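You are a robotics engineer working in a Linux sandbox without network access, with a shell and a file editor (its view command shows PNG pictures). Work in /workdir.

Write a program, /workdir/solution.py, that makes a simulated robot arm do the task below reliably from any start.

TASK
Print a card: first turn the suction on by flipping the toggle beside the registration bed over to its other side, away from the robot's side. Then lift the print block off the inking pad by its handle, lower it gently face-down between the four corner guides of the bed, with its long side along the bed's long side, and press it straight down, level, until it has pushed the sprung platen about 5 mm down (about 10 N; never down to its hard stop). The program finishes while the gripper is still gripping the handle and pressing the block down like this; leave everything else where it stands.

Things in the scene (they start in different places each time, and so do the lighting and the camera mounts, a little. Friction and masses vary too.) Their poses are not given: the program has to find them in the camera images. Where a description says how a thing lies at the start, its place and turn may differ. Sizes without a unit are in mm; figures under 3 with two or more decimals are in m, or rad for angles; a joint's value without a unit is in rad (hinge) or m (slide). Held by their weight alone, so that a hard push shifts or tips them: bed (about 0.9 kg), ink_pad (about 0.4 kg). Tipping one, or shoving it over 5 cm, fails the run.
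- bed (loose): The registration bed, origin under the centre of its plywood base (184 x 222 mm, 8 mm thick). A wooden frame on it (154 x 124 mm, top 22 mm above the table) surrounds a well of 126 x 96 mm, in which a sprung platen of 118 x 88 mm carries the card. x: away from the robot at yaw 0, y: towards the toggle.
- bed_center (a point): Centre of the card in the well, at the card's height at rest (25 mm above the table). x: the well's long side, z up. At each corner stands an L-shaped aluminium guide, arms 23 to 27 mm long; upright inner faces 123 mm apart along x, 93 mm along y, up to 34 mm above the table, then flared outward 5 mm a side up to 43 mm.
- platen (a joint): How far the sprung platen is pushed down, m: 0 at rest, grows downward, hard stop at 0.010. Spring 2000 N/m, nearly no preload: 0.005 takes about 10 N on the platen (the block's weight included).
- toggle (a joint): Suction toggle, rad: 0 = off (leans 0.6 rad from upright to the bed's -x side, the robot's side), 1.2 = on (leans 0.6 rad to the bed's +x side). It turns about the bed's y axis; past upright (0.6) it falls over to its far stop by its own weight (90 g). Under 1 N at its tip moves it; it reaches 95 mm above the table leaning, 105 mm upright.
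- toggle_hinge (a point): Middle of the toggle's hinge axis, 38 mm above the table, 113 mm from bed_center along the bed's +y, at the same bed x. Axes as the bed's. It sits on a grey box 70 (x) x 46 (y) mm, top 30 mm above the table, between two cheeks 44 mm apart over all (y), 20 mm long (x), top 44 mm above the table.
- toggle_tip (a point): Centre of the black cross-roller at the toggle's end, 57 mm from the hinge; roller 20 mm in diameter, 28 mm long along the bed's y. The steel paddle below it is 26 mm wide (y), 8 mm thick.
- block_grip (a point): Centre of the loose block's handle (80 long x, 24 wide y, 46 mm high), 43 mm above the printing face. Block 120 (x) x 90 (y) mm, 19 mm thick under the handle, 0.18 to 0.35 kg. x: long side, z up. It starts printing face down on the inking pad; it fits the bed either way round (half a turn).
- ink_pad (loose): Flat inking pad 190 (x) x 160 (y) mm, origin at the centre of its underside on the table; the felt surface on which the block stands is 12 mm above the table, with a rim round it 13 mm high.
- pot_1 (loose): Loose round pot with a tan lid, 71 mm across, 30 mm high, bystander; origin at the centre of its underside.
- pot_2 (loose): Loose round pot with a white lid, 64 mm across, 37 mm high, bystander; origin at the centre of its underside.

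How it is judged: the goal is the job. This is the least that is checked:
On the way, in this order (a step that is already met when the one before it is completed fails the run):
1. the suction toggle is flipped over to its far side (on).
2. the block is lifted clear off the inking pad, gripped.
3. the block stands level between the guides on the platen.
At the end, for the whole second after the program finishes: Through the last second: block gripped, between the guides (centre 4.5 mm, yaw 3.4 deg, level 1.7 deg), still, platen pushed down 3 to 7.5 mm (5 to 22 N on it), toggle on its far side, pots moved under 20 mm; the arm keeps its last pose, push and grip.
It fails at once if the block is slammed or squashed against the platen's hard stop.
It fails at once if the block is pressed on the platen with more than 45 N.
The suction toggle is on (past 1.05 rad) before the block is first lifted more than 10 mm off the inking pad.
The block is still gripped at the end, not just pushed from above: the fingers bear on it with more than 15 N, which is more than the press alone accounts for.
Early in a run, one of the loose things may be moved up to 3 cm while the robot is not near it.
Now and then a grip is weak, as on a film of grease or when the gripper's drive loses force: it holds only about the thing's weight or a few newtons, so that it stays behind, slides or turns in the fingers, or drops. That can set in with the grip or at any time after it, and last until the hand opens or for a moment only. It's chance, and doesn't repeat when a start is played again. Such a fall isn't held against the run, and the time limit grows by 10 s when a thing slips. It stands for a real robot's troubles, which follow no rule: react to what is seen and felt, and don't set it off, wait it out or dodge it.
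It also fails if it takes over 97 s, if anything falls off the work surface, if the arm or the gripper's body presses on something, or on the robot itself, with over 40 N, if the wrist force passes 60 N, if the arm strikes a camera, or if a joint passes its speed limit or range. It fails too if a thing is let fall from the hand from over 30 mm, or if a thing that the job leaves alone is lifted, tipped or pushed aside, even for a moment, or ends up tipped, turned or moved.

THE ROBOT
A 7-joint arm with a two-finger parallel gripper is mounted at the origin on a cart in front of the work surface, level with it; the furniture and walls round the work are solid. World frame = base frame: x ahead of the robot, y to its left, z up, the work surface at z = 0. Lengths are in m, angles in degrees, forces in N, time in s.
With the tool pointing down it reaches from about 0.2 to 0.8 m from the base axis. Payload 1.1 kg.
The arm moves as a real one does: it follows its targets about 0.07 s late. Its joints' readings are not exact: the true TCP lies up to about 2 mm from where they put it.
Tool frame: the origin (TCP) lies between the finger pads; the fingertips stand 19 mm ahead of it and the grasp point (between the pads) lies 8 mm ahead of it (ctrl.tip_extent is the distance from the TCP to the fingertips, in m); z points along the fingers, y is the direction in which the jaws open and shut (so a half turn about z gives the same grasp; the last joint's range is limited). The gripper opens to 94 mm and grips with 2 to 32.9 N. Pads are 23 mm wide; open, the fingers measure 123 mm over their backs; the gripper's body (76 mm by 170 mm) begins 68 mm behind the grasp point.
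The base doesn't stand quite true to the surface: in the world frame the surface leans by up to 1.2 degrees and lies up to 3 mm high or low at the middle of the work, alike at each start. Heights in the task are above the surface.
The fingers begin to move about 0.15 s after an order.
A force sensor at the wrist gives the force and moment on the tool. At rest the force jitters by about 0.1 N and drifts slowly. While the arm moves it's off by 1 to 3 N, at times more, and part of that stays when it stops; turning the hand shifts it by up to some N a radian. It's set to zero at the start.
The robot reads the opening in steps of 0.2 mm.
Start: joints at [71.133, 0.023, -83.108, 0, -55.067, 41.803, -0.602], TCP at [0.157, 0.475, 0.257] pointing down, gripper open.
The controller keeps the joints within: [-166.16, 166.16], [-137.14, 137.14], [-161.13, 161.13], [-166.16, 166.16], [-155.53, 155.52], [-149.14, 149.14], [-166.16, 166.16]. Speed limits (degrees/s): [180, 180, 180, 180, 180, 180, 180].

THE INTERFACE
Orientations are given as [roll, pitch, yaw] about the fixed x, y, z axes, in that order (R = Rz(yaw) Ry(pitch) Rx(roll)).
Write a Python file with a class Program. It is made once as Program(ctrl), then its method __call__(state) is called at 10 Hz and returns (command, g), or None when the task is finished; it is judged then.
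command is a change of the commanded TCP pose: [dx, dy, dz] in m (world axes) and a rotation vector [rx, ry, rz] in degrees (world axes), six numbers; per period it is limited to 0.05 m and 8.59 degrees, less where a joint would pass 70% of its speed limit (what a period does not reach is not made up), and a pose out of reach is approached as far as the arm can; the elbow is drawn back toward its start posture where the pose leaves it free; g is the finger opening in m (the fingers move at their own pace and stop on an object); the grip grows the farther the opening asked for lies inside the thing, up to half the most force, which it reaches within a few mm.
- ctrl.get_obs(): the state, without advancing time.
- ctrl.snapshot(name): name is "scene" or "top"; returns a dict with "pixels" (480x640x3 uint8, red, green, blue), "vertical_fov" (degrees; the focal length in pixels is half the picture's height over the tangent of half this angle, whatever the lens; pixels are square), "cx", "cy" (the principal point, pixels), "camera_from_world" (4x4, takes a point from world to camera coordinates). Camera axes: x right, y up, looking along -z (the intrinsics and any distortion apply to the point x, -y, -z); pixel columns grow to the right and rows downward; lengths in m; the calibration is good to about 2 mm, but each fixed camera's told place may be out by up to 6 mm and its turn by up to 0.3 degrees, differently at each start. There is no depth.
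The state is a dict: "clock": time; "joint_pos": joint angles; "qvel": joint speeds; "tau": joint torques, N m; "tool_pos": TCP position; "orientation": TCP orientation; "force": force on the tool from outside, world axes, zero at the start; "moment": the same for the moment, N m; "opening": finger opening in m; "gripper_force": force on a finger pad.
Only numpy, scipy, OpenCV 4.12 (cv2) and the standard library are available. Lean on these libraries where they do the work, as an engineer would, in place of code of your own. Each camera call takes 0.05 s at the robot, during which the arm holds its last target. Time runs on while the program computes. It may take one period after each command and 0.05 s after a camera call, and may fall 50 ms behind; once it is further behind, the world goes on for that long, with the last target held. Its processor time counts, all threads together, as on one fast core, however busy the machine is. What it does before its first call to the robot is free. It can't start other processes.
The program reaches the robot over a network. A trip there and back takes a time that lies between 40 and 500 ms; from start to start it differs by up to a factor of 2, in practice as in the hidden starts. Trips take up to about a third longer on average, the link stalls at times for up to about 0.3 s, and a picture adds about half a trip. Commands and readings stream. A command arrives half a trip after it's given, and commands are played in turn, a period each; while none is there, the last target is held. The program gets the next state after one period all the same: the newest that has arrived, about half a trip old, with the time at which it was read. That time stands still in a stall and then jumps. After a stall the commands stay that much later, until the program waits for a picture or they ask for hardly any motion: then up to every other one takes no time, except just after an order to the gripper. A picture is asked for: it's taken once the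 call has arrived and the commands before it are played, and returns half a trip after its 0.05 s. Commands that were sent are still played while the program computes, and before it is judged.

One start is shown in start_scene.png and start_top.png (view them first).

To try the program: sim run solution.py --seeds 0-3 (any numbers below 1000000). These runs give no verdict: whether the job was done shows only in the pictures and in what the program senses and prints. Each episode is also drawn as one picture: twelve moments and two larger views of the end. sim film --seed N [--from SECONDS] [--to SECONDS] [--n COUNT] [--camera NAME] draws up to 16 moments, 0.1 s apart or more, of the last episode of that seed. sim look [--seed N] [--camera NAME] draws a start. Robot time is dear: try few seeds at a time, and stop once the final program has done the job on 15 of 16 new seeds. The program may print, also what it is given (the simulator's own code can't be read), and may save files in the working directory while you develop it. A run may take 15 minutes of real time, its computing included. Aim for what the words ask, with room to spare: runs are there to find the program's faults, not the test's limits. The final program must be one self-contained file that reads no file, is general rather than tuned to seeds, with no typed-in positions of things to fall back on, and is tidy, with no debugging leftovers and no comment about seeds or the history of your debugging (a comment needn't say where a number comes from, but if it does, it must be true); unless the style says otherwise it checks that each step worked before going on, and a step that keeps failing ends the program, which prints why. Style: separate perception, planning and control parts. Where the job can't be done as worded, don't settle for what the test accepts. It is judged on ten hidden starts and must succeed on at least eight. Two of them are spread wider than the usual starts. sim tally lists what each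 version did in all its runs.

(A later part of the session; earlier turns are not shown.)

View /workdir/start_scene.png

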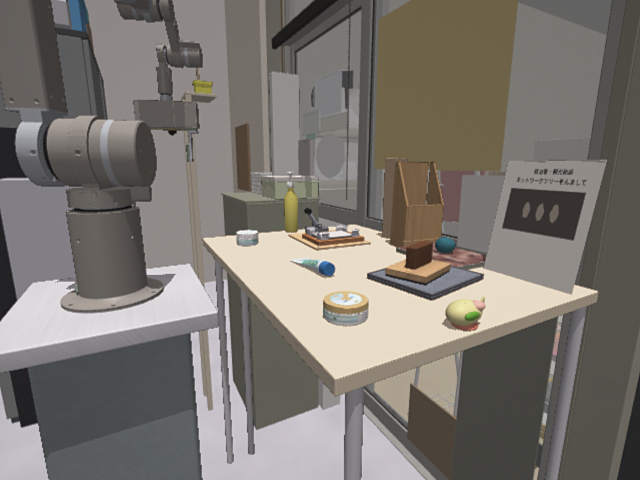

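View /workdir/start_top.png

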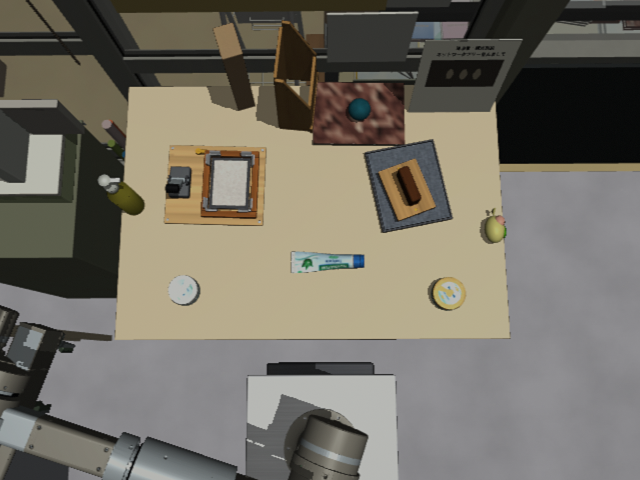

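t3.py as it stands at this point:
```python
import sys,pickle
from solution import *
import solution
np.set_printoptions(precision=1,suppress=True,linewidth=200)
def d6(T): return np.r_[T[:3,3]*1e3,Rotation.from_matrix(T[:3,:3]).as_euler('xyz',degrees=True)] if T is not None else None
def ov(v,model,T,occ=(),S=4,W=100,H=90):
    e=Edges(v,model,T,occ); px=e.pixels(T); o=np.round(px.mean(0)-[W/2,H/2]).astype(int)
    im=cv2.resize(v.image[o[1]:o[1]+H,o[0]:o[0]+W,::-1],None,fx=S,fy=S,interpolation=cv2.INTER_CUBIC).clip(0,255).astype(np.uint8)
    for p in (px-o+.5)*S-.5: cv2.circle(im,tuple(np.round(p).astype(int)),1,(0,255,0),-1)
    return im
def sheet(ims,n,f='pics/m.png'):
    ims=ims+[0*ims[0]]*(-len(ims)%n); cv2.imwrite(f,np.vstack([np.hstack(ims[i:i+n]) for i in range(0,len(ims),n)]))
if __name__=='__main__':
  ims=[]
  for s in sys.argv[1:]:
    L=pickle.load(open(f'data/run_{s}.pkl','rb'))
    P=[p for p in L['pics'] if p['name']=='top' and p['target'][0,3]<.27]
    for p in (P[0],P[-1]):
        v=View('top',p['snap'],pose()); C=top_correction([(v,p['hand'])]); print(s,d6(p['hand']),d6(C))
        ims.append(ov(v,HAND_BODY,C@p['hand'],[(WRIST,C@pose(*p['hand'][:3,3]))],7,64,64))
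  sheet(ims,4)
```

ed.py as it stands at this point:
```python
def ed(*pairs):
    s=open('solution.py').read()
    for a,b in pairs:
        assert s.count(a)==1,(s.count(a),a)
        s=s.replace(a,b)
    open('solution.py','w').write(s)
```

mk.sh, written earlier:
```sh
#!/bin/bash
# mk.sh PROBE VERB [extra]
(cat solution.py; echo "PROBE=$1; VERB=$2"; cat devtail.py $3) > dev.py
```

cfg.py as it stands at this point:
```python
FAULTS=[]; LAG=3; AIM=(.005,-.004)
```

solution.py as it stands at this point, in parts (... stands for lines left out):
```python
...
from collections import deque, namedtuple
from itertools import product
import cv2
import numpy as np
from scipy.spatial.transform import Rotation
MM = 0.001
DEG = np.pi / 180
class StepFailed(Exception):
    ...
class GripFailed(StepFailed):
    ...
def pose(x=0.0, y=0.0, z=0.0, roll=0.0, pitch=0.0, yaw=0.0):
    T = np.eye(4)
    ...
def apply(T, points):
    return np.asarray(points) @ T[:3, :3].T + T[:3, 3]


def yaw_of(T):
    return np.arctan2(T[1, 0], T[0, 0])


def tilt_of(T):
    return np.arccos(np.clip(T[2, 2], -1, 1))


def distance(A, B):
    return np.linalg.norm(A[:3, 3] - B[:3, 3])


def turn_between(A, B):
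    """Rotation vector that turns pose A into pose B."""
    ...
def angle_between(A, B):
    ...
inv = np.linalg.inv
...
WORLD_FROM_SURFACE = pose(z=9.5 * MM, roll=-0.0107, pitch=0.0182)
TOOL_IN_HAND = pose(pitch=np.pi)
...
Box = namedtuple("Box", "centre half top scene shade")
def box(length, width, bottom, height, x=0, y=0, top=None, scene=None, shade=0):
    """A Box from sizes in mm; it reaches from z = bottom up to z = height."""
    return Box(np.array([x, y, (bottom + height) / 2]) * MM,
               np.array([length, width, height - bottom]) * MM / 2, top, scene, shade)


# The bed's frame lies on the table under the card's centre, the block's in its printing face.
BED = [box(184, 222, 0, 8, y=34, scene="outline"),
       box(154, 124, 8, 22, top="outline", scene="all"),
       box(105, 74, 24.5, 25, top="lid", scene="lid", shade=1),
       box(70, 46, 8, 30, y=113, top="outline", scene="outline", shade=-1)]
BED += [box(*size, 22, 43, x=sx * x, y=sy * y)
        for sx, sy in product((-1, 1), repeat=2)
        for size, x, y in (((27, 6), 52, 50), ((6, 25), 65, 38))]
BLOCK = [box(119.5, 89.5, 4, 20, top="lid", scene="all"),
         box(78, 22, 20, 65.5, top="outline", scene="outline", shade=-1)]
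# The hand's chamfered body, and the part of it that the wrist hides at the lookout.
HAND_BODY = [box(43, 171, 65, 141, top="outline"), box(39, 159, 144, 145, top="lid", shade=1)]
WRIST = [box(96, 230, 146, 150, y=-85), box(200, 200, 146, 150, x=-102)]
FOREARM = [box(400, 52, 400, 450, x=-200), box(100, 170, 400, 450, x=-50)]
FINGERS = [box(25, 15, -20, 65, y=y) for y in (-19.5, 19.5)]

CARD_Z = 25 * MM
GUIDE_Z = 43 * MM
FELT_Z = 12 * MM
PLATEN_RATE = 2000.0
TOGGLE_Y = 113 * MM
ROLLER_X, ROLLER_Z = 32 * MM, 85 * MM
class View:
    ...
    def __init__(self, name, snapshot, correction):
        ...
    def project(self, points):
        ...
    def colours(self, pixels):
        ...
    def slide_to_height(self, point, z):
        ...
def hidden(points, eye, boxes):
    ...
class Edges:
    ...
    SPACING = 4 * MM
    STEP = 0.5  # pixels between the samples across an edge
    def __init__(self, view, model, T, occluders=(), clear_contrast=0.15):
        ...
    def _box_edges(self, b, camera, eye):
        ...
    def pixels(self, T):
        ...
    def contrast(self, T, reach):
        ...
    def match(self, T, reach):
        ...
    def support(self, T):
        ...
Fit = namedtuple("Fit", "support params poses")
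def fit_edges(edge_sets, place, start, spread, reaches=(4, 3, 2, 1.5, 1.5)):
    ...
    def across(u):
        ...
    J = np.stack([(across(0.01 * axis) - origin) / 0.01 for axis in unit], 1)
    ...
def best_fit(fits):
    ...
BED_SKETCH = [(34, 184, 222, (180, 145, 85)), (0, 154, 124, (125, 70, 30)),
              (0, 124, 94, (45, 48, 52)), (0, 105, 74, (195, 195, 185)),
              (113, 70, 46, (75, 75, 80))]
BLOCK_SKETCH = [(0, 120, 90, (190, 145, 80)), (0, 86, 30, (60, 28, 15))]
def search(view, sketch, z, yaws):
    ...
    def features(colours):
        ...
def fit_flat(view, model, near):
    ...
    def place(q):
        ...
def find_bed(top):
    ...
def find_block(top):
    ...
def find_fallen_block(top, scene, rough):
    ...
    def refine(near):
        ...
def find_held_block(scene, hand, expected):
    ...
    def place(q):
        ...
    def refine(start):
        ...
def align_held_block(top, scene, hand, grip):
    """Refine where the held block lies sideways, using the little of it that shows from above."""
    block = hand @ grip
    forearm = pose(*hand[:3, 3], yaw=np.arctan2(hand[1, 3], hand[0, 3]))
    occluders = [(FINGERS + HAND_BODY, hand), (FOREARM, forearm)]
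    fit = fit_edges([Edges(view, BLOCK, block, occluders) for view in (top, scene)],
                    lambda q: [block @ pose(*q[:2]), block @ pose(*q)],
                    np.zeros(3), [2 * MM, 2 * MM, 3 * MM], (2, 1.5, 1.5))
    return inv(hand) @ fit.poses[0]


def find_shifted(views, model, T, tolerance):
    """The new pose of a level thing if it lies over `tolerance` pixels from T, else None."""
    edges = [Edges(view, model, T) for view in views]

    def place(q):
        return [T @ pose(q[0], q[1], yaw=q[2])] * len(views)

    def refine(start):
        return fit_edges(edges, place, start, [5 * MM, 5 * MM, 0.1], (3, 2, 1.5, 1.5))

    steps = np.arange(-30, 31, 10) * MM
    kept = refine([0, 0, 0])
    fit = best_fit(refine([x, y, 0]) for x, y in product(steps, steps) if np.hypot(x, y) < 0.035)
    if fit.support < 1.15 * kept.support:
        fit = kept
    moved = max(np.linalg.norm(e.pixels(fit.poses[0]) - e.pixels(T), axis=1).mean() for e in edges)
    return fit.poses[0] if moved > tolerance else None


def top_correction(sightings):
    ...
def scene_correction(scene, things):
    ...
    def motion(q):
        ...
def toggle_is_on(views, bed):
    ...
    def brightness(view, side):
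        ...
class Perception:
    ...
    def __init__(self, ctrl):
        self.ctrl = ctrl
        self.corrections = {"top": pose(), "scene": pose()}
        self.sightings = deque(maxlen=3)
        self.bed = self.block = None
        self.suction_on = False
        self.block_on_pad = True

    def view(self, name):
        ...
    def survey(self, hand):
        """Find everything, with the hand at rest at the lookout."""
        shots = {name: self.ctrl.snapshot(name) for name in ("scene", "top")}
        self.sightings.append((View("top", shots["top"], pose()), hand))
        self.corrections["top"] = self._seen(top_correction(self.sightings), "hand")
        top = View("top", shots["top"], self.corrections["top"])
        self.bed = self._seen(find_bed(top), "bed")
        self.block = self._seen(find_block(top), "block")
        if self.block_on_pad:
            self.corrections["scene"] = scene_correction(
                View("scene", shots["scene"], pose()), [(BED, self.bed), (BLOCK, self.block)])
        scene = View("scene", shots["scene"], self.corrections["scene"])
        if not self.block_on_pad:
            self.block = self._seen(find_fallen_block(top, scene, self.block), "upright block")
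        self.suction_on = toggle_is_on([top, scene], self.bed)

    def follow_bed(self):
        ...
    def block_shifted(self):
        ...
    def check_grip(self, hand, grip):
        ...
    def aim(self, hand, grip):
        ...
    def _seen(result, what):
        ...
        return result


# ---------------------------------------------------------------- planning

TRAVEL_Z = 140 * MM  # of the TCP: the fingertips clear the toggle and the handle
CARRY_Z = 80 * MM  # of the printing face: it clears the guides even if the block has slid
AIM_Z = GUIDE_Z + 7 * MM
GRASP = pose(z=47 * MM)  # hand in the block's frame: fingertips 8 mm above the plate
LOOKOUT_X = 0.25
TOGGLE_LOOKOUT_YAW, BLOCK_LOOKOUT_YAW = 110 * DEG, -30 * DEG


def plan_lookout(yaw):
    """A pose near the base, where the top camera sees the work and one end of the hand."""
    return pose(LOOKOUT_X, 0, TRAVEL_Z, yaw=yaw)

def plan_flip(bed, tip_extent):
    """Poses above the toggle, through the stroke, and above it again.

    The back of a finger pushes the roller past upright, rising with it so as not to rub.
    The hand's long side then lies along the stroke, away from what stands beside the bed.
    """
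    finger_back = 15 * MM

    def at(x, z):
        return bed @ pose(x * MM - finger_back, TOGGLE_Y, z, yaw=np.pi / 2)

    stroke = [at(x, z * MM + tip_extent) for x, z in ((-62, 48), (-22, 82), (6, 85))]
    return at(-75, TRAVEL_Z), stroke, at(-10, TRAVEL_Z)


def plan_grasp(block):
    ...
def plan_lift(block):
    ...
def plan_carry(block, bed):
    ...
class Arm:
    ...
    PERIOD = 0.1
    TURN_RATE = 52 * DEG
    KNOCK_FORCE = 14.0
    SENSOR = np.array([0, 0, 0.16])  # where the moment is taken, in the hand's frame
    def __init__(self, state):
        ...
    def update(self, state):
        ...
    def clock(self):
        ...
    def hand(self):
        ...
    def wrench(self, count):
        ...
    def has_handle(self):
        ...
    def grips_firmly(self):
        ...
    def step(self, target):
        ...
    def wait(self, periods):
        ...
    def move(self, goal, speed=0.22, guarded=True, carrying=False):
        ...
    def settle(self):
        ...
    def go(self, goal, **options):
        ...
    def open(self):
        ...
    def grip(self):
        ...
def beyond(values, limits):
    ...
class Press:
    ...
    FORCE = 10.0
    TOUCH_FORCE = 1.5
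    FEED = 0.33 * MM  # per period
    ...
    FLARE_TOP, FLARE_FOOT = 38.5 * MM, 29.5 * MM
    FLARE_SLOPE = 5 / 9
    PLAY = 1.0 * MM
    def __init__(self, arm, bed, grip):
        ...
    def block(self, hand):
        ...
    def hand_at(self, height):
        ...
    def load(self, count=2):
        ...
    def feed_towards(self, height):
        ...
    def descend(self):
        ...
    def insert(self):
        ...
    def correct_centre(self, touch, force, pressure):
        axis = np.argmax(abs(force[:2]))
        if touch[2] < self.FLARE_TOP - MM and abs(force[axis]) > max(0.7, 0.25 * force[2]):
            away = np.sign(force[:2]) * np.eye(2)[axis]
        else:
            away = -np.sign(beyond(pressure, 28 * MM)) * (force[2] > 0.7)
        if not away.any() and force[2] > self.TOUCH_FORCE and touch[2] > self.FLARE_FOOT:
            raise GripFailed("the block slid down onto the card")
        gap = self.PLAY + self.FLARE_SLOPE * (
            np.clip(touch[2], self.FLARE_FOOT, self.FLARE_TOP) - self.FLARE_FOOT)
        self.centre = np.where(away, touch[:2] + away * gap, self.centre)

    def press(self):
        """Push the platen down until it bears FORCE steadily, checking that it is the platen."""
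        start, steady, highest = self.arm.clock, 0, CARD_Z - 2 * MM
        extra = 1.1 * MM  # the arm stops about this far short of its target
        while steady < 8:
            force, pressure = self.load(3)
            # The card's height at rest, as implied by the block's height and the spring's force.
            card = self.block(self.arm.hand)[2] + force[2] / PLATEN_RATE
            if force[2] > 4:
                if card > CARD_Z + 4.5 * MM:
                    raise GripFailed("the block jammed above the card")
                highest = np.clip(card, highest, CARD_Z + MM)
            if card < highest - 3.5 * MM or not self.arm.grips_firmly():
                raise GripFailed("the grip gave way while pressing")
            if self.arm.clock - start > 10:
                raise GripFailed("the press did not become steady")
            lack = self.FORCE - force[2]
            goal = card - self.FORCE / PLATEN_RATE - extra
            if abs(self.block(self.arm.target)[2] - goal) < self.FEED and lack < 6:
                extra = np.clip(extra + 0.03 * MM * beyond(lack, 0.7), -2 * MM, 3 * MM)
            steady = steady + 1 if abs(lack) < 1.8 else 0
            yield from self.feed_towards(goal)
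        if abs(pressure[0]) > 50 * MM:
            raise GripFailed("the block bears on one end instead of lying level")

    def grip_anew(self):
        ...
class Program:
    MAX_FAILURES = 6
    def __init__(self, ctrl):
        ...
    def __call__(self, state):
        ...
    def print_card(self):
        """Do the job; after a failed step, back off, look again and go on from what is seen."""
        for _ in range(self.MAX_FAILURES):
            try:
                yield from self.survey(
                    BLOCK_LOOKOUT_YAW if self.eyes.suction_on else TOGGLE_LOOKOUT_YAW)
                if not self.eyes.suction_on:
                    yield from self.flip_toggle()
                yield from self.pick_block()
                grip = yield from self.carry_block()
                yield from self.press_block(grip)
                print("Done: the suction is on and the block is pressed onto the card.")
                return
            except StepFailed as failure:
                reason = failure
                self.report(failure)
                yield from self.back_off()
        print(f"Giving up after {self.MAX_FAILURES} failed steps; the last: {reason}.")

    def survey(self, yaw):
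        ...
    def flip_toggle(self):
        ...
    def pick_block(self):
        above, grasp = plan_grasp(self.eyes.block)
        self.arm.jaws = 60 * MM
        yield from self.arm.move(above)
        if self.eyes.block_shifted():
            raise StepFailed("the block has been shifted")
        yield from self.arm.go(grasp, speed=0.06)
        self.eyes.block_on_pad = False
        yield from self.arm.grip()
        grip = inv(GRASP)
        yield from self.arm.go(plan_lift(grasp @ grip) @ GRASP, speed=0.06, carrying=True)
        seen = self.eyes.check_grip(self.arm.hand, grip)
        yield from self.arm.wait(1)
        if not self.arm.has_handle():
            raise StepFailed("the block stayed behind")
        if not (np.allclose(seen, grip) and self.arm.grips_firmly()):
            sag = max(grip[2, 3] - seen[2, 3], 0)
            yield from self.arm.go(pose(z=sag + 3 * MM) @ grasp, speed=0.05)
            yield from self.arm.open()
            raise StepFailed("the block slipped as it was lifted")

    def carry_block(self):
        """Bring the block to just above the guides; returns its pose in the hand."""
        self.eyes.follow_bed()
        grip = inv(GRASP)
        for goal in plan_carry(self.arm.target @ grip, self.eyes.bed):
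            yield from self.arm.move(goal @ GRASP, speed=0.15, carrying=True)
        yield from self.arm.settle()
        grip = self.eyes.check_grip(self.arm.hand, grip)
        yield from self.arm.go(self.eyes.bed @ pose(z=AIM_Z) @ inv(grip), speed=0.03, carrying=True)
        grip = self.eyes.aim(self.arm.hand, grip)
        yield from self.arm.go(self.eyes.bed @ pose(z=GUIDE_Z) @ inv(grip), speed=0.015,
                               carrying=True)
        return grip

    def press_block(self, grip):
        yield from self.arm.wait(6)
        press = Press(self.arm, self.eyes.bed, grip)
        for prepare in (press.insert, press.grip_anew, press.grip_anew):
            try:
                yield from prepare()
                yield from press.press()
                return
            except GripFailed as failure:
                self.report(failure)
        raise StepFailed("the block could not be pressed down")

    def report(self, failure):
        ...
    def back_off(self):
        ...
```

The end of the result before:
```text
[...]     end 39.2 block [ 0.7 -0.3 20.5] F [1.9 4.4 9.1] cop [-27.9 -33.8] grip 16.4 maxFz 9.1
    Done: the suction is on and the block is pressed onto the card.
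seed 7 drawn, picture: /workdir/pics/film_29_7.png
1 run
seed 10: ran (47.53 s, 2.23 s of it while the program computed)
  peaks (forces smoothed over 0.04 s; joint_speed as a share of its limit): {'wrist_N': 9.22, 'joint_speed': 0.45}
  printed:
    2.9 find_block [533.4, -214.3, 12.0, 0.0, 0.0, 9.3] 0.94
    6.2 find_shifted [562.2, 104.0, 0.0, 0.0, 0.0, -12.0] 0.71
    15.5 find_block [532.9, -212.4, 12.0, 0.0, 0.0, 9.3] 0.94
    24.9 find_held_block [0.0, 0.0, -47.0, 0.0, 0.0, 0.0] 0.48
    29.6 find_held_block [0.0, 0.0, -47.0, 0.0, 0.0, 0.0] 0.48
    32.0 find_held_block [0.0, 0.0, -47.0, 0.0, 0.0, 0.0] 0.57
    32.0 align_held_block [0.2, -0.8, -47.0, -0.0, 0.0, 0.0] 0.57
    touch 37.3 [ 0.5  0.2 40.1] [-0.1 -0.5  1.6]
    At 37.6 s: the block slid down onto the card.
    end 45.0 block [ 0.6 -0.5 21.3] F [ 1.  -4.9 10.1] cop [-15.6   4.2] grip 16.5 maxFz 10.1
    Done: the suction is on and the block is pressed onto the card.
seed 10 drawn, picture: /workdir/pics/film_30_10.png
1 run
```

```bash
cd /workdir; python3 -c "
from t3 import *
L=pickle.load(open('data/run_10.pkl','rb')); bed=L['pics'][-1]['bed']
W=lambda l:np.array([l['force'],l['moment']])@WORLD_FROM_SURFACE[:3,:3]@bed[:3,:3]
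t=np.mean([W(l) for l in L['log'] if 35<l['clock']<35.6],0)
for l in L['log']:
  if 36.6<l['clock']<38.8:
    f,m=W(l)-t; m=m-np.cross([0,0,-.207],f); print(round(l['clock'],1),d6(inv(bed)@Arm(l).hand)[:3],f,np.array([-m[1],m[0]])/max(f[2],1)*1e3)
"; p=$(sim film --seed 2 --from 24.8 --to 36 --n 12 --camera scene | grep -o '/workdir.*png'); cp $p pics/m.png
```

View /workdir/pics/film_28_2.png

```text
36.6 [-4.7  5.1 89.6] [ 0.  -0.   0.3] [14.  19.8]
36.7 [-4.6  5.1 89.5] [-0.2  0.   0.1] [44.7 -1.1]
36.8 [-4.6  5.1 89.3] [-0.  -0.   0.2] [14.8 13.4]
36.9 [-4.6  5.1 89.2] [-0.3 -0.1  0.2] [71.9 29.8]
37.0 [-4.6  5.1 89. ] [-0.  -0.1  0.3] [ 8.7 18.3]
37.1 [-4.6  5.1 88.8] [ 0.  -0.   0.5] [-3.7 18.8]
37.2 [-4.7  5.1 87.9] [-0.1  0.   0.7] [ 36.3 -19.6]
37.3 [-4.9  5.  87.1] [-0.1 -1.3  2.5] [12.2 -1.4]
37.4 [-4.9  4.9 86.8] [ 0.3 -2.2  4.2] [-21.9  12.1]
37.5 [-4.9  4.9 86.6] [ 0.2 -3.3  5.7] [-12.9  26.2]
37.6 [-4.9  4.8 86.3] [-0.1 -4.6  7.7] [-9.1 28.2]
37.7 [-4.9  4.8 86.2] [-0.6 -5.2  9.9] [-6.  28.9]
37.8 [-4.9  4.8 86.2] [-1.  -5.4 10.6] [ 0.6 30.6]
37.9 [-4.8  4.9 85.3] [-0.3 -4.2  7.4] [-1.1 19.2]
38.0 [-4.8  4.9 84.8] [ 0.3 -3.5  5.7] [-6.2  7.6]
38.1 [-4.8  4.9 84.9] [ 0.2 -3.7  5.8] [-3.3 15.5]
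38.2 [-4.9  4.9 84.9] [ 1.5 -3.   5. ] [ 5.  17.8]
38.3 [-5.2  4.7 84.8] [ 1.6 -2.2  1.8] [ 40. -33.]
38.4 [-5.5  4.7 84.8] [ 2.  -1.4  1.3] [ 60.  -58.4]
38.5 [-5.7  4.6 84.8] [2.  0.3 0.7] [ 153.9 -107. ]
38.6 [-6.6  4.5 85.3] [ 1.7  0.3 -0.3] [ 83.6 -48.5]
38.7 [-7.4  4.8 87.2] [ 0.2 -0.2 -0.4] [-38.3  23. ]
```

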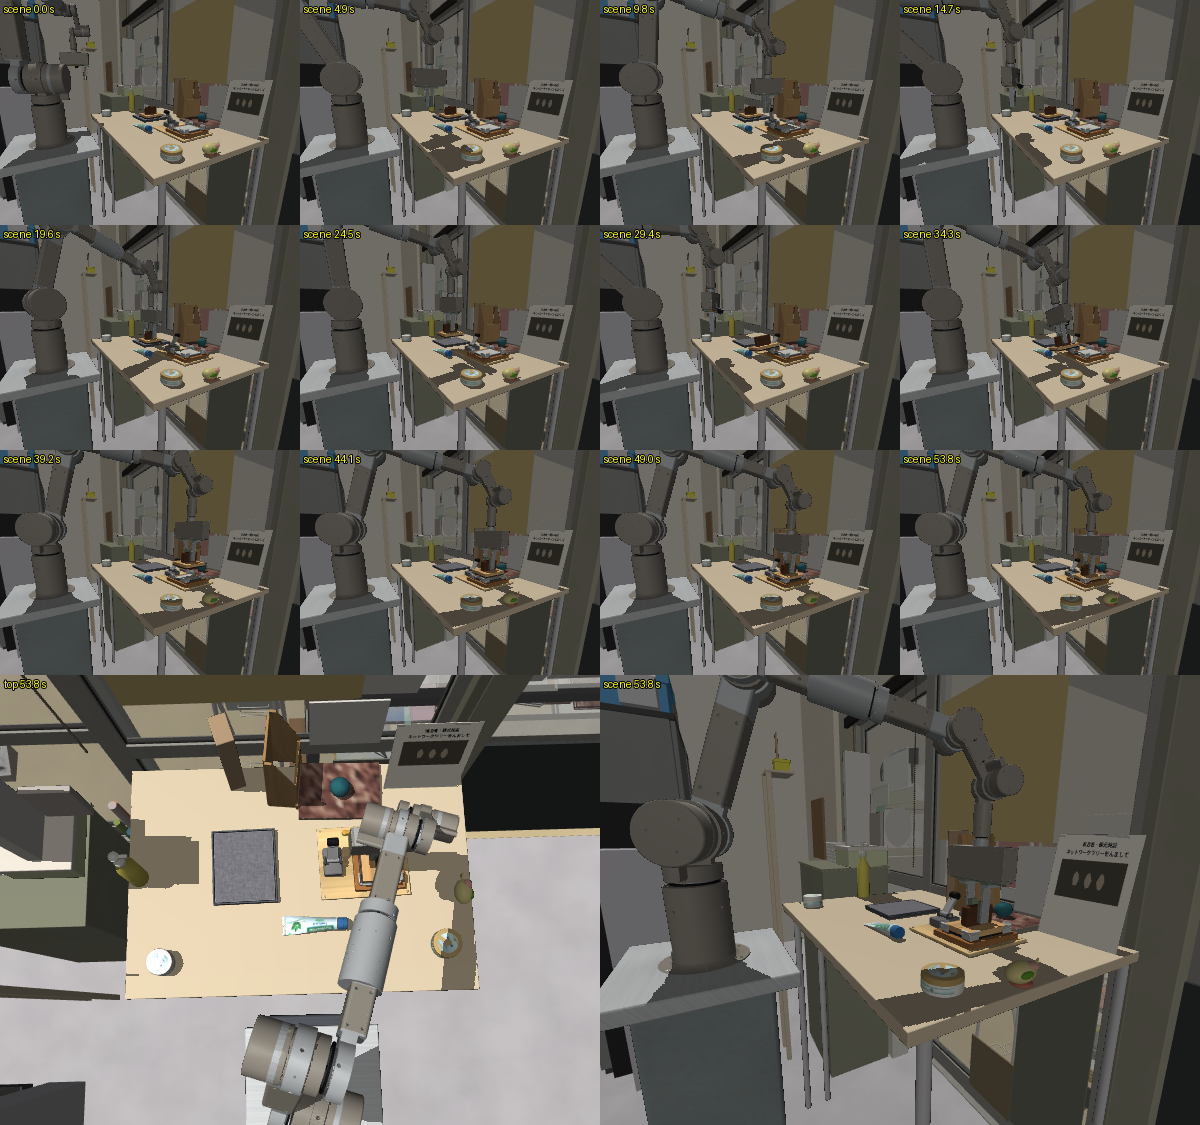

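```bash
cd /workdir; python3 - <<'E'
from ed import ed
s=open('solution.py').read()
def span(a,b): return s[s.index(a):s.index(b)]
ed(('if touch[2] < self.FLARE_TOP - MM and abs(force[axis]) > max(0.7, 0.25 * force[2]):','if abs(force[axis]) > max(0.7, 0.3 * force[2]):'),
('beyond(pressure, 28 * MM)','beyond(pressure, 22 * MM)'),
('''                highest = np.clip''','''                if distance(self.grip, inv(GRASP)) > 12 * MM:
                    raise GripFailed("the block has slid too far in the fingers to be pressed")
                highest = np.clip'''),
('AIM_Z = GUIDE_Z + 7 * MM','AIM_Z, ENTRY_Z = GUIDE_Z + 13 * MM, GUIDE_Z + 4 * MM'),
('pose(z=GUIDE_Z) @ inv(grip)','pose(z=ENTRY_Z) @ inv(grip)'),
('= 110 * DEG, -30 * DEG','= -70 * DEG, -30 * DEG'),
('''    finger_back = 15 * MM
''','''    finger_back = 15 * MM
    turn = max(-90 * DEG, -110 * DEG - yaw_of(bed))  # within the last joint's range
'''),('z, yaw=np.pi / 2)','z, yaw=turn)'),
('LOOKOUT_X = 0.25','GRASP_DEPTH = 38 * MM  # of the fingertips below the top of the handle\nLOOKOUT_X = 0.25'),
(span('            sag = max(','    def carry_block'),'''            yield from self.put_back(grasp)
            raise StepFailed("the block slipped as it was lifted")

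    def put_back(self, grasp):
        """Lower a slipping block, pausing where empty fingers would meet the handle's top."""
        yield from self.arm.go(pose(z=GRASP_DEPTH - MM) @ grasp, speed=0.04, carrying=True)
        grip = self.eyes.check_grip(self.arm.hand, inv(GRASP))
        sag = np.clip(-(GRASP @ grip)[2, 3], 0, GRASP_DEPTH)
        yield from self.arm.go(pose(z=sag + 4 * MM) @ grasp, speed=0.02, carrying=True)
        yield from self.arm.open()

'''),
(span('    fit = fit_edges([Edges(view, BLOCK, block, occluders)','def find_shifted'),'''    edges = [Edges(view, BLOCK, block, occluders) for view in (scene, top)]
    if len(edges[1].points) < 6:
        edges.pop()
    fit = fit_edges(edges, lambda q: [block @ pose(*q), block @ pose(*q[:2])],
                    np.zeros(3), [2 * MM, 2 * MM, 3 * MM], (2, 1.5, 1.5))
    return inv(hand) @ fit.poses[1]


'''),
(span('def tilt_of','def distance'),''),
('''# The hand's chamfered body, and the part of it that the wrist hides at the lookout.
HAND_BODY''','''# The hand's chamfered body, and parts of the robot that hide things from the cameras.
HAND_BODY'''),
)
E
f(){ echo "FAULTS=$2; LAG=$3; AIM=$4" > cfg.py; cat cfg.py fault.py > x.py; ./mk.sh 0 1 x.py; cp dev.py fault_$1.py; sim run fault_$1.py --seeds $1 | grep -v  -e 'find_shifted None' -e find_bed; }
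f 10 "[(lambda x,y,z: abs(y)<20 and z<22,.0243,25)]" 3 "(.005,-.004)"
f 7 "[(lambda x,y,z: abs(y)>150 and z>12.5,.0243,3)]" 0 "(0,0)"
f 9 "[(lambda x,y,z: abs(y)>150 and z>12.5,.0243,12),(lambda x,y,z: abs(y)<150 and z>70,.0243,1)]" 0 "(0,0)"
```

```text
seed 10: ran (67.95 s, 2.3 s of it while the program computed)
  peaks (forces smoothed over 0.04 s; joint_speed as a share of its limit): {'wrist_N': 8.1, 'joint_speed': 0.41}
  printed:
    3.2 top_correction [-0.7, 1.9, 0.0, 0.0, 0.0, 0.0] 0.65
    3.2 find_block [533.7, -214.5, 12.0, 0.0, 0.0, 9.3] 0.94
    6.6 find_shifted [562.4, 103.8, 0.0, 0.0, 0.0, -12.0] 0.71
    15.9 top_correction [-0.1, 0.2, 0.0, 0.0, 0.0, 0.0] 0.70
    15.9 find_block [533.2, -212.7, 12.0, 0.0, 0.0, 9.3] 0.94
    25.1 find_held_block [0.0, 0.0, -47.0, 0.0, 0.0, 0.0] 0.47
    29.9 find_held_block [0.0, 0.0, -47.0, 0.0, 0.0, 0.0] 0.52
    32.1 find_held_block [0.0, 0.0, -47.0, 0.0, 0.0, 0.0] 0.56
    32.1 align_held_block [-0.6, -1.0, -47.0, 0.0, 0.0, 0.0] 0.56
    touch 38.4 [-0.   0.6 40.8] [-0.4 -1.1  1.6]
    touch 45.3 [ 0.8 -5.7 34.4] [0.5 0.1 1.9]
    touch 49.4 [ 4.3 -5.2 37.3] [-1.3  0.1  1.5]
    inserted 57.2 centre [-1.  -5.4] grip [4.4, -5.0, -47.0, 0.0, 0.0, 0.0]
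    FAULT 0 58.05 [-5. -1. 22.]
    At 58.8 s: the grip gave way while pressing.
    end 65.2 block [-0.  -5.6 21.9] F [-1.2 -2.4 10.1] cop [-5.7 -2.9] grip 16.5 maxFz 10.2
    Done: the suction is on and the block is pressed onto the card.
seed 10 drawn, picture: /workdir/pics/film_31_10.png
1 run
seed 7: ran (54.45 s, 2.89 s of it while the program computed)
  peaks (forces smoothed over 0.04 s; joint_speed as a share of its limit): {'wrist_N': 7.34, 'joint_speed': 0.33}
  printed:
    3.2 top_correction [0.3, 0.7, 0.0, 0.0, 0.0, 0.0] 0.65
    3.2 find_block [546.4, 237.1, 12.0, 0.0, 0.0, 10.1] 0.92
    5.9 find_shifted [515.5, -182.2, 0.0, 0.0, 0.0, -9.2] 0.53
    14.1 top_correction [-1.5, 0.3, 0.0, 0.0, 0.0, 0.0] 0.65
    14.1 find_block [548.2, 237.6, 12.0, 0.0, 0.0, 10.0] 0.92
    FAULT 0 20.4333 [-39. 419.  13.]
    At 21.5 s: the block slipped out of the fingers.
    24.8 top_correction [-1.6, 0.1, 0.0, 0.0, 0.0, 0.0] 0.69
    24.8 find_block [550.0, 236.7, 12.0, 0.0, 0.0, 9.4] 0.92
    24.8 find_fallen_block [550.2, 236.6, 10.9, -0.4, 0.4, 9.4] 0.91
    32.8 find_held_block [0.0, 0.0, -47.0, 0.0, 0.0, 0.0] 0.42
    38.5 find_held_block [0.0, 0.0, -47.0, 0.0, 0.0, 0.0] 0.59
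    40.1 find_held_block [0.0, 0.0, -47.0, 0.0, 0.0, 0.0] 0.56
    40.1 align_held_block [-0.1, -0.0, -47.0, 0.0, 0.0, 0.0] 0.56
    inserted 49.4 centre [0. 0.] grip [-0.1, -0.0, -47.0, 0.0, 0.0, 0.0]
    end 52.2 block [ 0.3 -0.2 20.2] F [-2.3 -0.6  9.5] cop [-17.  -32.7] grip 16.5 maxFz 9.6
    Done: the suction is on and the block is pressed onto the card.
seed 7 drawn, picture: /workdir/pics/film_32_7.png
1 run
seed 9: ran (52.97 s, 2.93 s of it while the program computed)
  peaks (forces smoothed over 0.04 s; joint_speed as a share of its limit): {'wrist_N': 7.74, 'joint_speed': 0.27}
  printed:
    3.2 top_correction [7.0, 2.9, 0.0, 0.0, 0.0, 0.0] 0.75
    3.2 find_block [534.0, 178.1, 12.0, 0.0, 0.0, 4.7] 0.86
    5.9 find_shifted [560.0, -198.6, 0.0, 0.0, 0.0, 9.0] 0.44
    13.7 top_correction [6.4, 2.9, 0.0, 0.0, 0.0, 0.0] 0.75
    13.7 find_block [534.5, 178.0, 12.0, 0.0, 0.0, 4.7] 0.86
    FAULT 0 19.525 [ 35. 376.  13.]
    21.1 find_held_block [0.0, 0.0, -47.0, 0.0, 0.0, 0.0] 0.18
    At 21.6 s: the block stayed behind.
    24.7 top_correction [5.9, 2.7, 0.0, 0.0, 0.0, 0.0] 0.74
    24.7 find_block [533.0, 175.3, 12.0, 0.0, 0.0, 4.3] 0.86
    24.7 find_fallen_block [533.0, 175.3, 11.4, -0.2, -0.1, 4.3] 0.81
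    32.2 find_held_block [0.0, 0.0, -47.0, 0.0, 0.0, 0.0] 0.61
    FAULT 1 35.3417 [-85. 142.  80.]
    37.6 find_held_block [0.0, 0.0, -47.0, 0.0, 0.0, 0.0] 0.61
    39.1 find_held_block [0.0, 0.0, -47.0, 0.0, 0.0, 0.0] 0.56
    39.1 align_held_block [0.2, -0.9, -47.0, 0.0, 0.0, 0.0] 0.56
    inserted 48.0 centre [0. 0.] grip [0.2, -0.9, -47.0, 0.0, 0.0, 0.0]
    end 50.8 block [ 0.8 -0.1 20.7] F [2.7 3.4 9.7] cop [-10.  -33.9] grip 16.4 maxFz 9.8
    Done: the suction is on and the block is pressed onto the card.
seed 9 drawn, picture: /workdir/pics/film_33_9.png
1 run
```

```bash
cd /workdir; python3 - <<'E'
from ed import ed
ed(('''instead of lying level")
''','''instead of lying level")
        return force[2], CARD_Z - self.block(self.arm.hand)[2]
'''),
('''"""Push the platen down until it bears FORCE steadily, checking that it is the platen."""''','''"""Push until the platen bears FORCE steadily; returns the force and the depth."""'''),
('''                yield from press.press()
                return
''','''                return (yield from press.press())
'''),
('''                yield from self.press_block(grip)
                print("Done: the suction is on and the block is pressed onto the card.")''','''                force, depth = yield from self.press_block(grip)
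                print(f"Done: suction on, block pressed {depth / MM:.1f} mm down at {force:.1f} N.")'''),
('self.block_on_pad = True','self.block_handled = False'),('if self.block_on_pad:','if not self.block_handled:'),('if not self.block_on_pad:','if self.block_handled:'),('self.eyes.block_on_pad = False','self.eyes.block_handled = True'))
E
f(){ echo "FAULTS=$2; LAG=$3; AIM=$4" > cfg.py; cat cfg.py fault.py > x.py; ./mk.sh 0 1 x.py; cp dev.py fault_$1.py; sim run fault_$1.py --seeds $1 | grep -v  -e 'find_shifted None' -e find_bed -e top_c; }
f 12 "[(lambda x,y,z: abs(y)>150 and z>70,.0243,2),(lambda x,y,z: abs(y)<150 and z>70,.0243,2)]" 0 "(0,0)"; awk 'length>100' solution.py; sed -n '/^class Perception/,$p' solution.py
```

```text
seed 12: stopped at 60.20 s: the program stopped with an error, or used up its computing time (60.2 s, 2.35 s of it while the program computed)
  peaks (forces smoothed over 0.04 s; joint_speed as a share of its limit): {'wrist_N': 6.75, 'joint_speed': 0.33}
  printed:
    Traceback (most recent call last):
      File "/workdir/fault_12.py", line 912, in __call__
        s.q.append(st); r=super().__call__(s.q[0])
                          ~~~~~~~~~~~~~~~~^^^^^^^^
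      File "/workdir/fault_12.py", line 896, in __call__
        r=super().__call__(st); _L['log'].append(dict(st,target=s.arm.target))
      File "/workdir/fault_12.py", line 746, in __call__
        return next(self.job, None)
      File "/workdir/fault_12.py", line 758, in print_card
        force, depth = yield from self.press_block(grip)
        ^^^^^^^^^^^^
    TypeError: cannot unpack non-iterable NoneType object
    3.2 find_block [537.6, 135.8, 12.0, 0.0, 0.0, -29.2] 0.94
    6.1 find_shifted [513.7, -217.1, 0.0, 0.0, 0.0, -11.5] 0.53
    14.4 find_block [538.9, 134.1, 12.0, 0.0, 0.0, -29.2] 0.94
    FAULT 0 21.675 [-46. 351.  75.]
    22.5 find_held_block [0.0, 0.0, -47.0, 0.0, 0.0, 0.0] 0.20
    At 23.1 s: the block stayed behind.
    26.2 find_block [545.8, 141.7, 12.0, 0.0, 0.0, -29.9] 0.93
    26.2 find_fallen_block [545.8, 141.9, 12.4, 0.5, 0.1, -29.8] 0.86
    34.3 find_held_block [0.0, 0.0, -47.0, 0.0, 0.0, 0.0] 0.67
    FAULT 1 37.6 [-85. 142.  80.]
    39.8 find_held_block [-0.2, 0.5, -78.8, 0.0, -0.8, -0.0] 0.58
    41.2 find_held_block [-0.2, 0.5, -78.8, 0.0, -0.8, -0.0] 0.53
    41.2 align_held_block [-1.6, -0.5, -78.9, -0.0, -0.8, -0.0] 0.53
    inserted 50.5 centre [0. 0.] grip [-1.6, -0.5, -78.9, -0.0, -0.8, -0.0]
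    At 52.8 s: the block has slid too far in the fingers to be pressed.
    end 60.0 block [ 0.1 -0.1 21.6] F [-2.3 -0.  10.1] cop [  4.6 -21.6] grip 16.5 maxFz 10.1
seed 12 drawn, picture: /workdir/pics/film_34_12.png
1 run
class Perception:
    """Keeps the cameras lined up with the arm and knows where the things were last seen."""

    def __init__(self, ctrl):
        self.ctrl = ctrl
        self.corrections = {"top": pose(), "scene": pose()}
        self.sightings = deque(maxlen=3)
        self.bed = self.block = None
        self.suction_on = False
        self.block_handled = False

    def view(self, name):
        return View(name, self.ctrl.snapshot(name), self.corrections[name])

    def survey(self, hand):
        """Find everything, with the hand at rest at the lookout."""
        shots = {name: self.ctrl.snapshot(name) for name in ("scene", "top")}
        self.sightings.append((View("top", shots["top"], pose()), hand))
        self.corrections["top"] = self._seen(top_correction(self.sightings), "hand")
        top = View("top", shots["top"], self.corrections["top"])
        self.bed = self._seen(find_bed(top), "bed")
        self.block = self._seen(find_block(top), "block")
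        if not self.block_handled:
            self.corrections["scene"] = scene_correction(
                View("scene", shots["scene"], pose()), [(BED, self.bed), (BLOCK, self.block)])
        scene = View("scene", shots["scene"], self.corrections["scene"])
        if self.block_handled:
            self.block = self._seen(find_fallen_block(top, scene, self.block), "upright block")
        self.suction_on = toggle_is_on([top, scene], self.bed)

    def follow_bed(self):
        """Follow the bed if it has been shifted; tells whether it has."""
        shifted = find_shifted([self.view("scene"), self.view("top")], BED, self.bed, 3)
        if shifted is not None:
            self.bed = shifted
        return shifted is not None

    def block_shifted(self):
        return find_shifted([self.view("scene")], BLOCK, self.block, 2.5) is not None

    def check_grip(self, hand, grip):
        """The block's pose in the hand: `grip`, unless it is seen to have slipped."""
        return find_held_block(self.view("scene"), hand, grip)

    def aim(self, hand, grip):
        """As check_grip, but also lined up with the bed below as the cameras see both."""
        scene, top = self.view("scene"), self.view("top")
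        return align_held_block(top, scene, hand, find_held_block(scene, hand, grip))

    @staticmethod
    def _seen(result, what):
        if result is None:
            raise StepFailed(f"the {what} was not found in the pictures")
        return result


# ---------------------------------------------------------------- planning

TRAVEL_Z = 140 * MM  # of the TCP: the fingertips clear the toggle and the handle
CARRY_Z = 80 * MM  # of the printing face: it clears the guides even if the block has slid
AIM_Z, ENTRY_Z = GUIDE_Z + 13 * MM, GUIDE_Z + 4 * MM
GRASP = pose(z=47 * MM)  # hand in the block's frame: fingertips 8 mm above the plate
GRASP_DEPTH = 38 * MM  # of the fingertips below the top of the handle
LOOKOUT_X = 0.25
TOGGLE_LOOKOUT_YAW, BLOCK_LOOKOUT_YAW = -70 * DEG, -30 * DEG


def plan_lookout(yaw):
    """A pose near the base, where the top camera sees the work and one end of the hand."""
    return pose(LOOKOUT_X, 0, TRAVEL_Z, yaw=yaw)


def plan_flip(bed, tip_extent):
    """Poses above the toggle, through the stroke, and above it again.

    The back of a finger pushes the roller past upright, rising with it so as not to rub.
    The hand's long side then lies along the stroke, away from what stands beside the bed.
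    """
    finger_back = 15 * MM
    turn = max(-90 * DEG, -110 * DEG - yaw_of(bed))  # within the last joint's range

    def at(x, z):
        return bed @ pose(x * MM - finger_back, TOGGLE_Y, z, yaw=turn)

    stroke = [at(x, z * MM + tip_extent) for x, z in ((-62, 48), (-22, 82), (6, 85))]
    return at(-75, TRAVEL_Z), stroke, at(-10, TRAVEL_Z)


def plan_grasp(block):
    """Poses of the hand above the handle and round it."""
    if np.cos(yaw_of(block)) < 0:
        block = block @ pose(yaw=np.pi)
    grasp = block @ GRASP
    return grasp @ pose(z=max(TRAVEL_Z - grasp[2, 3], 60 * MM)), grasp


def plan_lift(block):
    x, y, z = block[:3, 3]
    return pose(x, y, max(CARRY_Z, z + 45 * MM), yaw=yaw_of(block))


def plan_carry(block, bed):
    """Poses of the block on its way to above the bed, passing the toggle on the robot's side."""
    y = (inv(bed) @ block)[1, 3]
    clearance = 85 * MM
    points = [(0, 0)]
    if y > TOGGLE_Y - clearance:
        points = [(-clearance, min(y, TOGGLE_Y + clearance)),
                  (-clearance, TOGGLE_Y - clearance)] + points
    return [bed @ pose(*point, CARRY_Z) for point in points]


# ----------------------------------------------------------------- control

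class Arm:
    """Moves the hand. Its motions are generators that yield one command per period."""

    PERIOD = 0.1
    TURN_RATE = 52 * DEG
    KNOCK_FORCE = 14.0
    SENSOR = np.array([0, 0, 0.16])  # where the moment is taken, in the hand's frame

    def __init__(self, state):
        self.states = deque([state], maxlen=5)
        self.target = self.hand
        self.jaws = state["opening"]

    def update(self, state):
        if state["clock"] > self.clock:
            self.states.append(state)

    @property
    def clock(self):
        return self.states[-1]["clock"]

    @property
    def hand(self):
        state = self.states[-1]
        tool = pose(*state["tool_pos"])
        tool[:3, :3] = Rotation.from_euler("xyz", state["orientation"], degrees=True).as_matrix()
        return inv(WORLD_FROM_SURFACE) @ tool @ inv(TOOL_IN_HAND)

    def wrench(self, count):
        """Force and moment as two rows, averaged over the last readings."""
        rows = [(state["force"], state["moment"]) for state in self.states][-count:]
        return np.mean(rows, 0) @ WORLD_FROM_SURFACE[:3, :3]

    def has_handle(self):
        return 19 * MM < self.states[-1]["opening"] < 29 * MM

    def grips_firmly(self):
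        return self.has_handle() and self.states[-1]["gripper_force"] > 12

    def step(self, target):
        to_world = WORLD_FROM_SURFACE[:3, :3]
        command = np.r_[to_world @ (target - self.target)[:3, 3],
                        to_world @ turn_between(self.target, target) / DEG]
        self.target = target
        return command, self.jaws

    def wait(self, periods):
        for _ in range(periods):
            yield self.step(self.target)

    def move(self, goal, speed=0.22, guarded=True, carrying=False):
        """Go straight to `goal` at the given mean speed; stop at a knock or a lost block."""
        start, force = self.target, self.wrench(3)[0]
        turn = turn_between(start, goal)
        length = distance(start, goal)
        duration = max(length / speed, np.linalg.norm(turn) / self.TURN_RATE,
                       3 * np.sqrt(length), 0.3)
        for t in np.linspace(0, 1, int(np.ceil(duration / self.PERIOD)) + 1)[1:]:
            if guarded and np.linalg.norm(self.wrench(2)[0] - force) > self.KNOCK_FORCE:
                yield from self.move(self.hand, 0.4, guarded=False)
                raise StepFailed("the hand met an obstacle")
            if carrying and not self.has_handle():
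                raise StepFailed("the block slipped out of the fingers")
            share = t * t * (3 - 2 * t)
            target = start + share * (goal - start)
            target[:3, :3] = Rotation.from_rotvec(share * turn).as_matrix() @ start[:3, :3]
            yield self.step(target)

    def settle(self):
        """Wait until the readings show the hand at rest at its target."""
        for _ in range(25):
            yield from self.wait(1)
            recent = [state["tool_pos"] for state in self.states][-2:]
            if (distance(self.hand, self.target) < 4.5 * MM and np.ptp(recent, 0).max() < 0.6 * MM
                    and angle_between(self.hand, self.target) < DEG):
                return
        self.target = self.hand
        raise StepFailed("the hand did not reach its target")

    def go(self, goal, **options):
        yield from self.move(goal, **options)
        yield from self.settle()

    def open(self):
        self.jaws = 60 * MM
        for _ in range(20):
            if self.states[-1]["opening"] > self.jaws - 5 * MM:
                return
            yield from self.wait(1)

    def grip(self):
        self.jaws = 0.0
        for _ in range(18):
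            yield from self.wait(1)
            if self.grips_firmly():
                yield from self.wait(2)
                return
        raise StepFailed("the fingers did not close firmly on the handle")


def beyond(values, limits):
    """By how much each value lies outside +-limit."""
    return values - np.clip(values, np.negative(limits), limits)


class Press:
    """Feels the hanging block down between the guides and presses it onto the platen."""

    FORCE = 10.0
    TOUCH_FORCE = 1.5
    FEED = 0.33 * MM  # per period
    # Heights of the printing face at which the plate's edge meets the ends of the flare.
    FLARE_TOP, FLARE_FOOT = 38.5 * MM, 29.5 * MM
    FLARE_SLOPE = 5 / 9
    PLAY = 1.0 * MM

    def __init__(self, arm, bed, grip):
        self.arm, self.bed, self.grip = arm, bed, grip
        self.tare = arm.wrench(5)  # with the block hanging, so the load is the platen's force
        self.centre = np.zeros(2)  # of the guides as felt, in the bed's frame
        self.trim = np.zeros(2)  # makes up for the arm's stiction

    def block(self, hand):
        """Where the block is in the bed's frame when the hand is at the given pose."""
        return (inv(self.bed) @ hand @ self.grip)[:3, 3]

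    def hand_at(self, height):
        return self.bed @ pose(*(self.centre + self.trim), height) @ inv(self.grip)

    def load(self, count=2):
        """The force on the block and its centre of pressure on the face, in the bed's axes."""
        force, moment = (self.arm.wrench(count) - self.tare) @ self.bed[:3, :3]
        lever = (inv(self.bed) @ self.arm.hand)[:3, :3] @ (self.grip[:3, 3] - Arm.SENSOR)
        moment = moment - np.cross(lever, force)
        return force, np.array([-moment[1], moment[0]]) / max(force[2], 1.0)

    def feed_towards(self, height):
        """Command one step; while the link stalls, hold until there is a new reading."""
        clock, now = self.arm.clock, self.block(self.arm.target)[2]
        yield self.arm.step(self.hand_at(np.clip(height, now - self.FEED, now + self.FEED)))
        while self.arm.clock == clock:
            yield from self.arm.wait(1)
        if not self.arm.has_handle():
            raise StepFailed("the block slipped out of the fingers")

    def descend(self):
        """Go down until the block is past the flare (False) or touches something (True)."""
        while (block := self.block(self.arm.hand))[2] > (self.FLARE_FOOT + CARD_Z) / 2:
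            if np.linalg.norm(self.load()[0]) > self.TOUCH_FORCE:
                return True
            self.trim = np.clip(self.trim + 0.05 * beyond(self.centre - block[:2], 0.3 * MM),
                                -2 * MM, 2 * MM)
            yield from self.feed_towards(CARD_Z - 3 * MM)
        return False

    def insert(self):
        """Descend; at each touch ease off and move over by what its height and force imply."""
        for _ in range(4):
            if not (yield from self.descend()):
                return
            touch = self.block(self.arm.hand)
            yield self.arm.step(self.hand_at(touch[2] - 0.5 * MM))
            yield from self.arm.wait(2)
            self.correct_centre(touch, *self.load(5))
            yield from self.arm.wait(2)
            if self.block(self.arm.hand)[2] < self.FLARE_FOOT - 1.5 * MM:
                return
            # Stiction makes the hand wander when it reverses, so reverse well clear of the flare.
            self.trim = np.zeros(2)
            yield from self.arm.move(self.hand_at(touch[2] + 12 * MM), speed=0.03)
            yield from self.arm.go(self.hand_at(touch[2] + 3.5 * MM), speed=0.015)
            yield from self.arm.wait(3)
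        raise GripFailed("the block kept catching on the guides")

    def correct_centre(self, touch, force, pressure):
        axis = np.argmax(abs(force[:2]))
        if abs(force[axis]) > max(0.7, 0.3 * force[2]):
            away = np.sign(force[:2]) * np.eye(2)[axis]
        else:
            away = -np.sign(beyond(pressure, 22 * MM)) * (force[2] > 0.7)
        if not away.any() and force[2] > self.TOUCH_FORCE and touch[2] > self.FLARE_FOOT:
            raise GripFailed("the block slid down onto the card")
        gap = self.PLAY + self.FLARE_SLOPE * (
            np.clip(touch[2], self.FLARE_FOOT, self.FLARE_TOP) - self.FLARE_FOOT)
        self.centre = np.where(away, touch[:2] + away * gap, self.centre)

    def press(self):
        """Push until the platen bears FORCE steadily; returns the force and the depth."""
        start, steady, highest = self.arm.clock, 0, CARD_Z - 2 * MM
        extra = 1.1 * MM  # the arm stops about this far short of its target
        while steady < 8:
            force, pressure = self.load(3)
            # The card's height at rest, as implied by the block's height and the spring's force.
            card = self.block(self.arm.hand)[2] + force[2] / PLATEN_RATE
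            if force[2] > 4:
                if card > CARD_Z + 4.5 * MM:
                    raise GripFailed("the block jammed above the card")
                if distance(self.grip, inv(GRASP)) > 12 * MM:
                    raise GripFailed("the block has slid too far in the fingers to be pressed")
                highest = np.clip(card, highest, CARD_Z + MM)
            if card < highest - 3.5 * MM or not self.arm.grips_firmly():
                raise GripFailed("the grip gave way while pressing")
            if self.arm.clock - start > 10:
                raise GripFailed("the press did not become steady")
            lack = self.FORCE - force[2]
            goal = card - self.FORCE / PLATEN_RATE - extra
            if abs(self.block(self.arm.target)[2] - goal) < self.FEED and lack < 6:
                extra = np.clip(extra + 0.03 * MM * beyond(lack, 0.7), -2 * MM, 3 * MM)
            steady = steady + 1 if abs(lack) < 1.8 else 0
            yield from self.feed_towards(goal)
        if abs(pressure[0]) > 50 * MM:
            raise GripFailed("the block bears on one end instead of lying level")
        return force[2], CARD_Z - self.block(self.arm.hand)[2]

    def grip_anew(self):
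        """Ease off and let go, so that the block settles flat on the card, and grip it again."""
        yield from self.arm.move(pose(z=4 * MM) @ self.arm.hand, speed=0.01)
        yield from self.arm.open()
        self.grip = pose(*(self.grip @ GRASP)[:2, 3]) @ inv(GRASP)
        yield from self.arm.go(self.hand_at(CARD_Z - MM), speed=0.012)
        yield from self.arm.grip()


# --------------------------------------------------------------------- job

class Program:
    MAX_FAILURES = 6

    def __init__(self, ctrl):
        self.tip_extent = ctrl.tip_extent
        self.eyes = Perception(ctrl)
        self.arm = Arm(ctrl.get_obs())
        self.job = self.print_card()

    def __call__(self, state):
        self.arm.update(state)
        return next(self.job, None)

    def print_card(self):
        """Do the job; after a failed step, back off, look again and go on from what is seen."""
        for _ in range(self.MAX_FAILURES):
            try:
                yield from self.survey(
                    BLOCK_LOOKOUT_YAW if self.eyes.suction_on else TOGGLE_LOOKOUT_YAW)
                if not self.eyes.suction_on:
                    yield from self.flip_toggle()
                yield from self.pick_block()
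                grip = yield from self.carry_block()
                force, depth = yield from self.press_block(grip)
                print(f"Done: suction on, block pressed {depth / MM:.1f} mm down at {force:.1f} N.")
                return
            except StepFailed as failure:
                reason = failure
                self.report(failure)
                yield from self.back_off()
        print(f"Giving up after {self.MAX_FAILURES} failed steps; the last: {reason}.")

    def survey(self, yaw):
        yield from self.arm.go(plan_lookout(yaw))
        self.eyes.survey(self.arm.hand)

    def flip_toggle(self):
        self.arm.jaws = 1 * MM
        for _ in range(3):
            above, stroke, clear = plan_flip(self.eyes.bed, self.tip_extent)
            yield from self.arm.move(above)
            if not self.eyes.follow_bed():
                break
        else:
            raise StepFailed("the bed's place is uncertain")
        yield from self.arm.move(stroke[0], speed=0.1)
        for goal in stroke[1:]:
            yield from self.arm.move(goal, speed=0.04)
        yield from self.arm.move(clear)
        yield from self.survey(BLOCK_LOOKOUT_YAW)
        if not self.eyes.suction_on:
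            raise StepFailed("the toggle did not flip over")

    def pick_block(self):
        above, grasp = plan_grasp(self.eyes.block)
        self.arm.jaws = 60 * MM
        yield from self.arm.move(above)
        if self.eyes.block_shifted():
            raise StepFailed("the block has been shifted")
        yield from self.arm.go(grasp, speed=0.06)
        self.eyes.block_handled = True
        yield from self.arm.grip()
        grip = inv(GRASP)
        yield from self.arm.go(plan_lift(grasp @ grip) @ GRASP, speed=0.06, carrying=True)
        seen = self.eyes.check_grip(self.arm.hand, grip)
        yield from self.arm.wait(1)
        if not self.arm.has_handle():
            raise StepFailed("the block stayed behind")
        if not (np.allclose(seen, grip) and self.arm.grips_firmly()):
            yield from self.put_back(grasp)
            raise StepFailed("the block slipped as it was lifted")

    def put_back(self, grasp):
        """Lower a slipping block, pausing where empty fingers would meet the handle's top."""
        yield from self.arm.go(pose(z=GRASP_DEPTH - MM) @ grasp, speed=0.04, carrying=True)
        grip = self.eyes.check_grip(self.arm.hand, inv(GRASP))
        sag = np.clip(-(GRASP @ grip)[2, 3], 0, GRASP_DEPTH)
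        yield from self.arm.go(pose(z=sag + 4 * MM) @ grasp, speed=0.02, carrying=True)
        yield from self.arm.open()

    def carry_block(self):
        """Bring the block to just above the guides; returns its pose in the hand."""
        self.eyes.follow_bed()
        grip = inv(GRASP)
        for goal in plan_carry(self.arm.target @ grip, self.eyes.bed):
            yield from self.arm.move(goal @ GRASP, speed=0.15, carrying=True)
        yield from self.arm.settle()
        grip = self.eyes.check_grip(self.arm.hand, grip)
        yield from self.arm.go(self.eyes.bed @ pose(z=AIM_Z) @ inv(grip), speed=0.03, carrying=True)
        grip = self.eyes.aim(self.arm.hand, grip)
        yield from self.arm.go(self.eyes.bed @ pose(z=ENTRY_Z) @ inv(grip), speed=0.015,
                               carrying=True)
        return grip

    def press_block(self, grip):
        yield from self.arm.wait(6)
        press = Press(self.arm, self.eyes.bed, grip)
        for prepare in (press.insert, press.grip_anew, press.grip_anew):
            try:
                yield from prepare()
                return (yield from press.press())
            except GripFailed as failure:
                self.report(failure)
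        raise StepFailed("the block could not be pressed down")

    def report(self, failure):
        print(f"At {self.arm.clock:.1f} s: {failure}.")

    def back_off(self):
        """Set the block down if it is still held, let go and rise clear of everything."""
        arm = self.arm
        yield from arm.wait(5)
        if arm.has_handle():
            hanging = min(arm.wrench(3)[0, 2], 0)
            while (arm.has_handle() and arm.wrench(1)[0, 2] < hanging + 2.5
                   and (arm.target @ inv(GRASP))[2, 3] > CARD_Z):
                yield arm.step(pose(z=-0.7 * MM) @ arm.target)
            yield from arm.open()
        rise = max(TRAVEL_Z - arm.target[2, 3], 0)
        yield from arm.move(arm.target @ pose(z=rise), speed=0.1, guarded=False)
```

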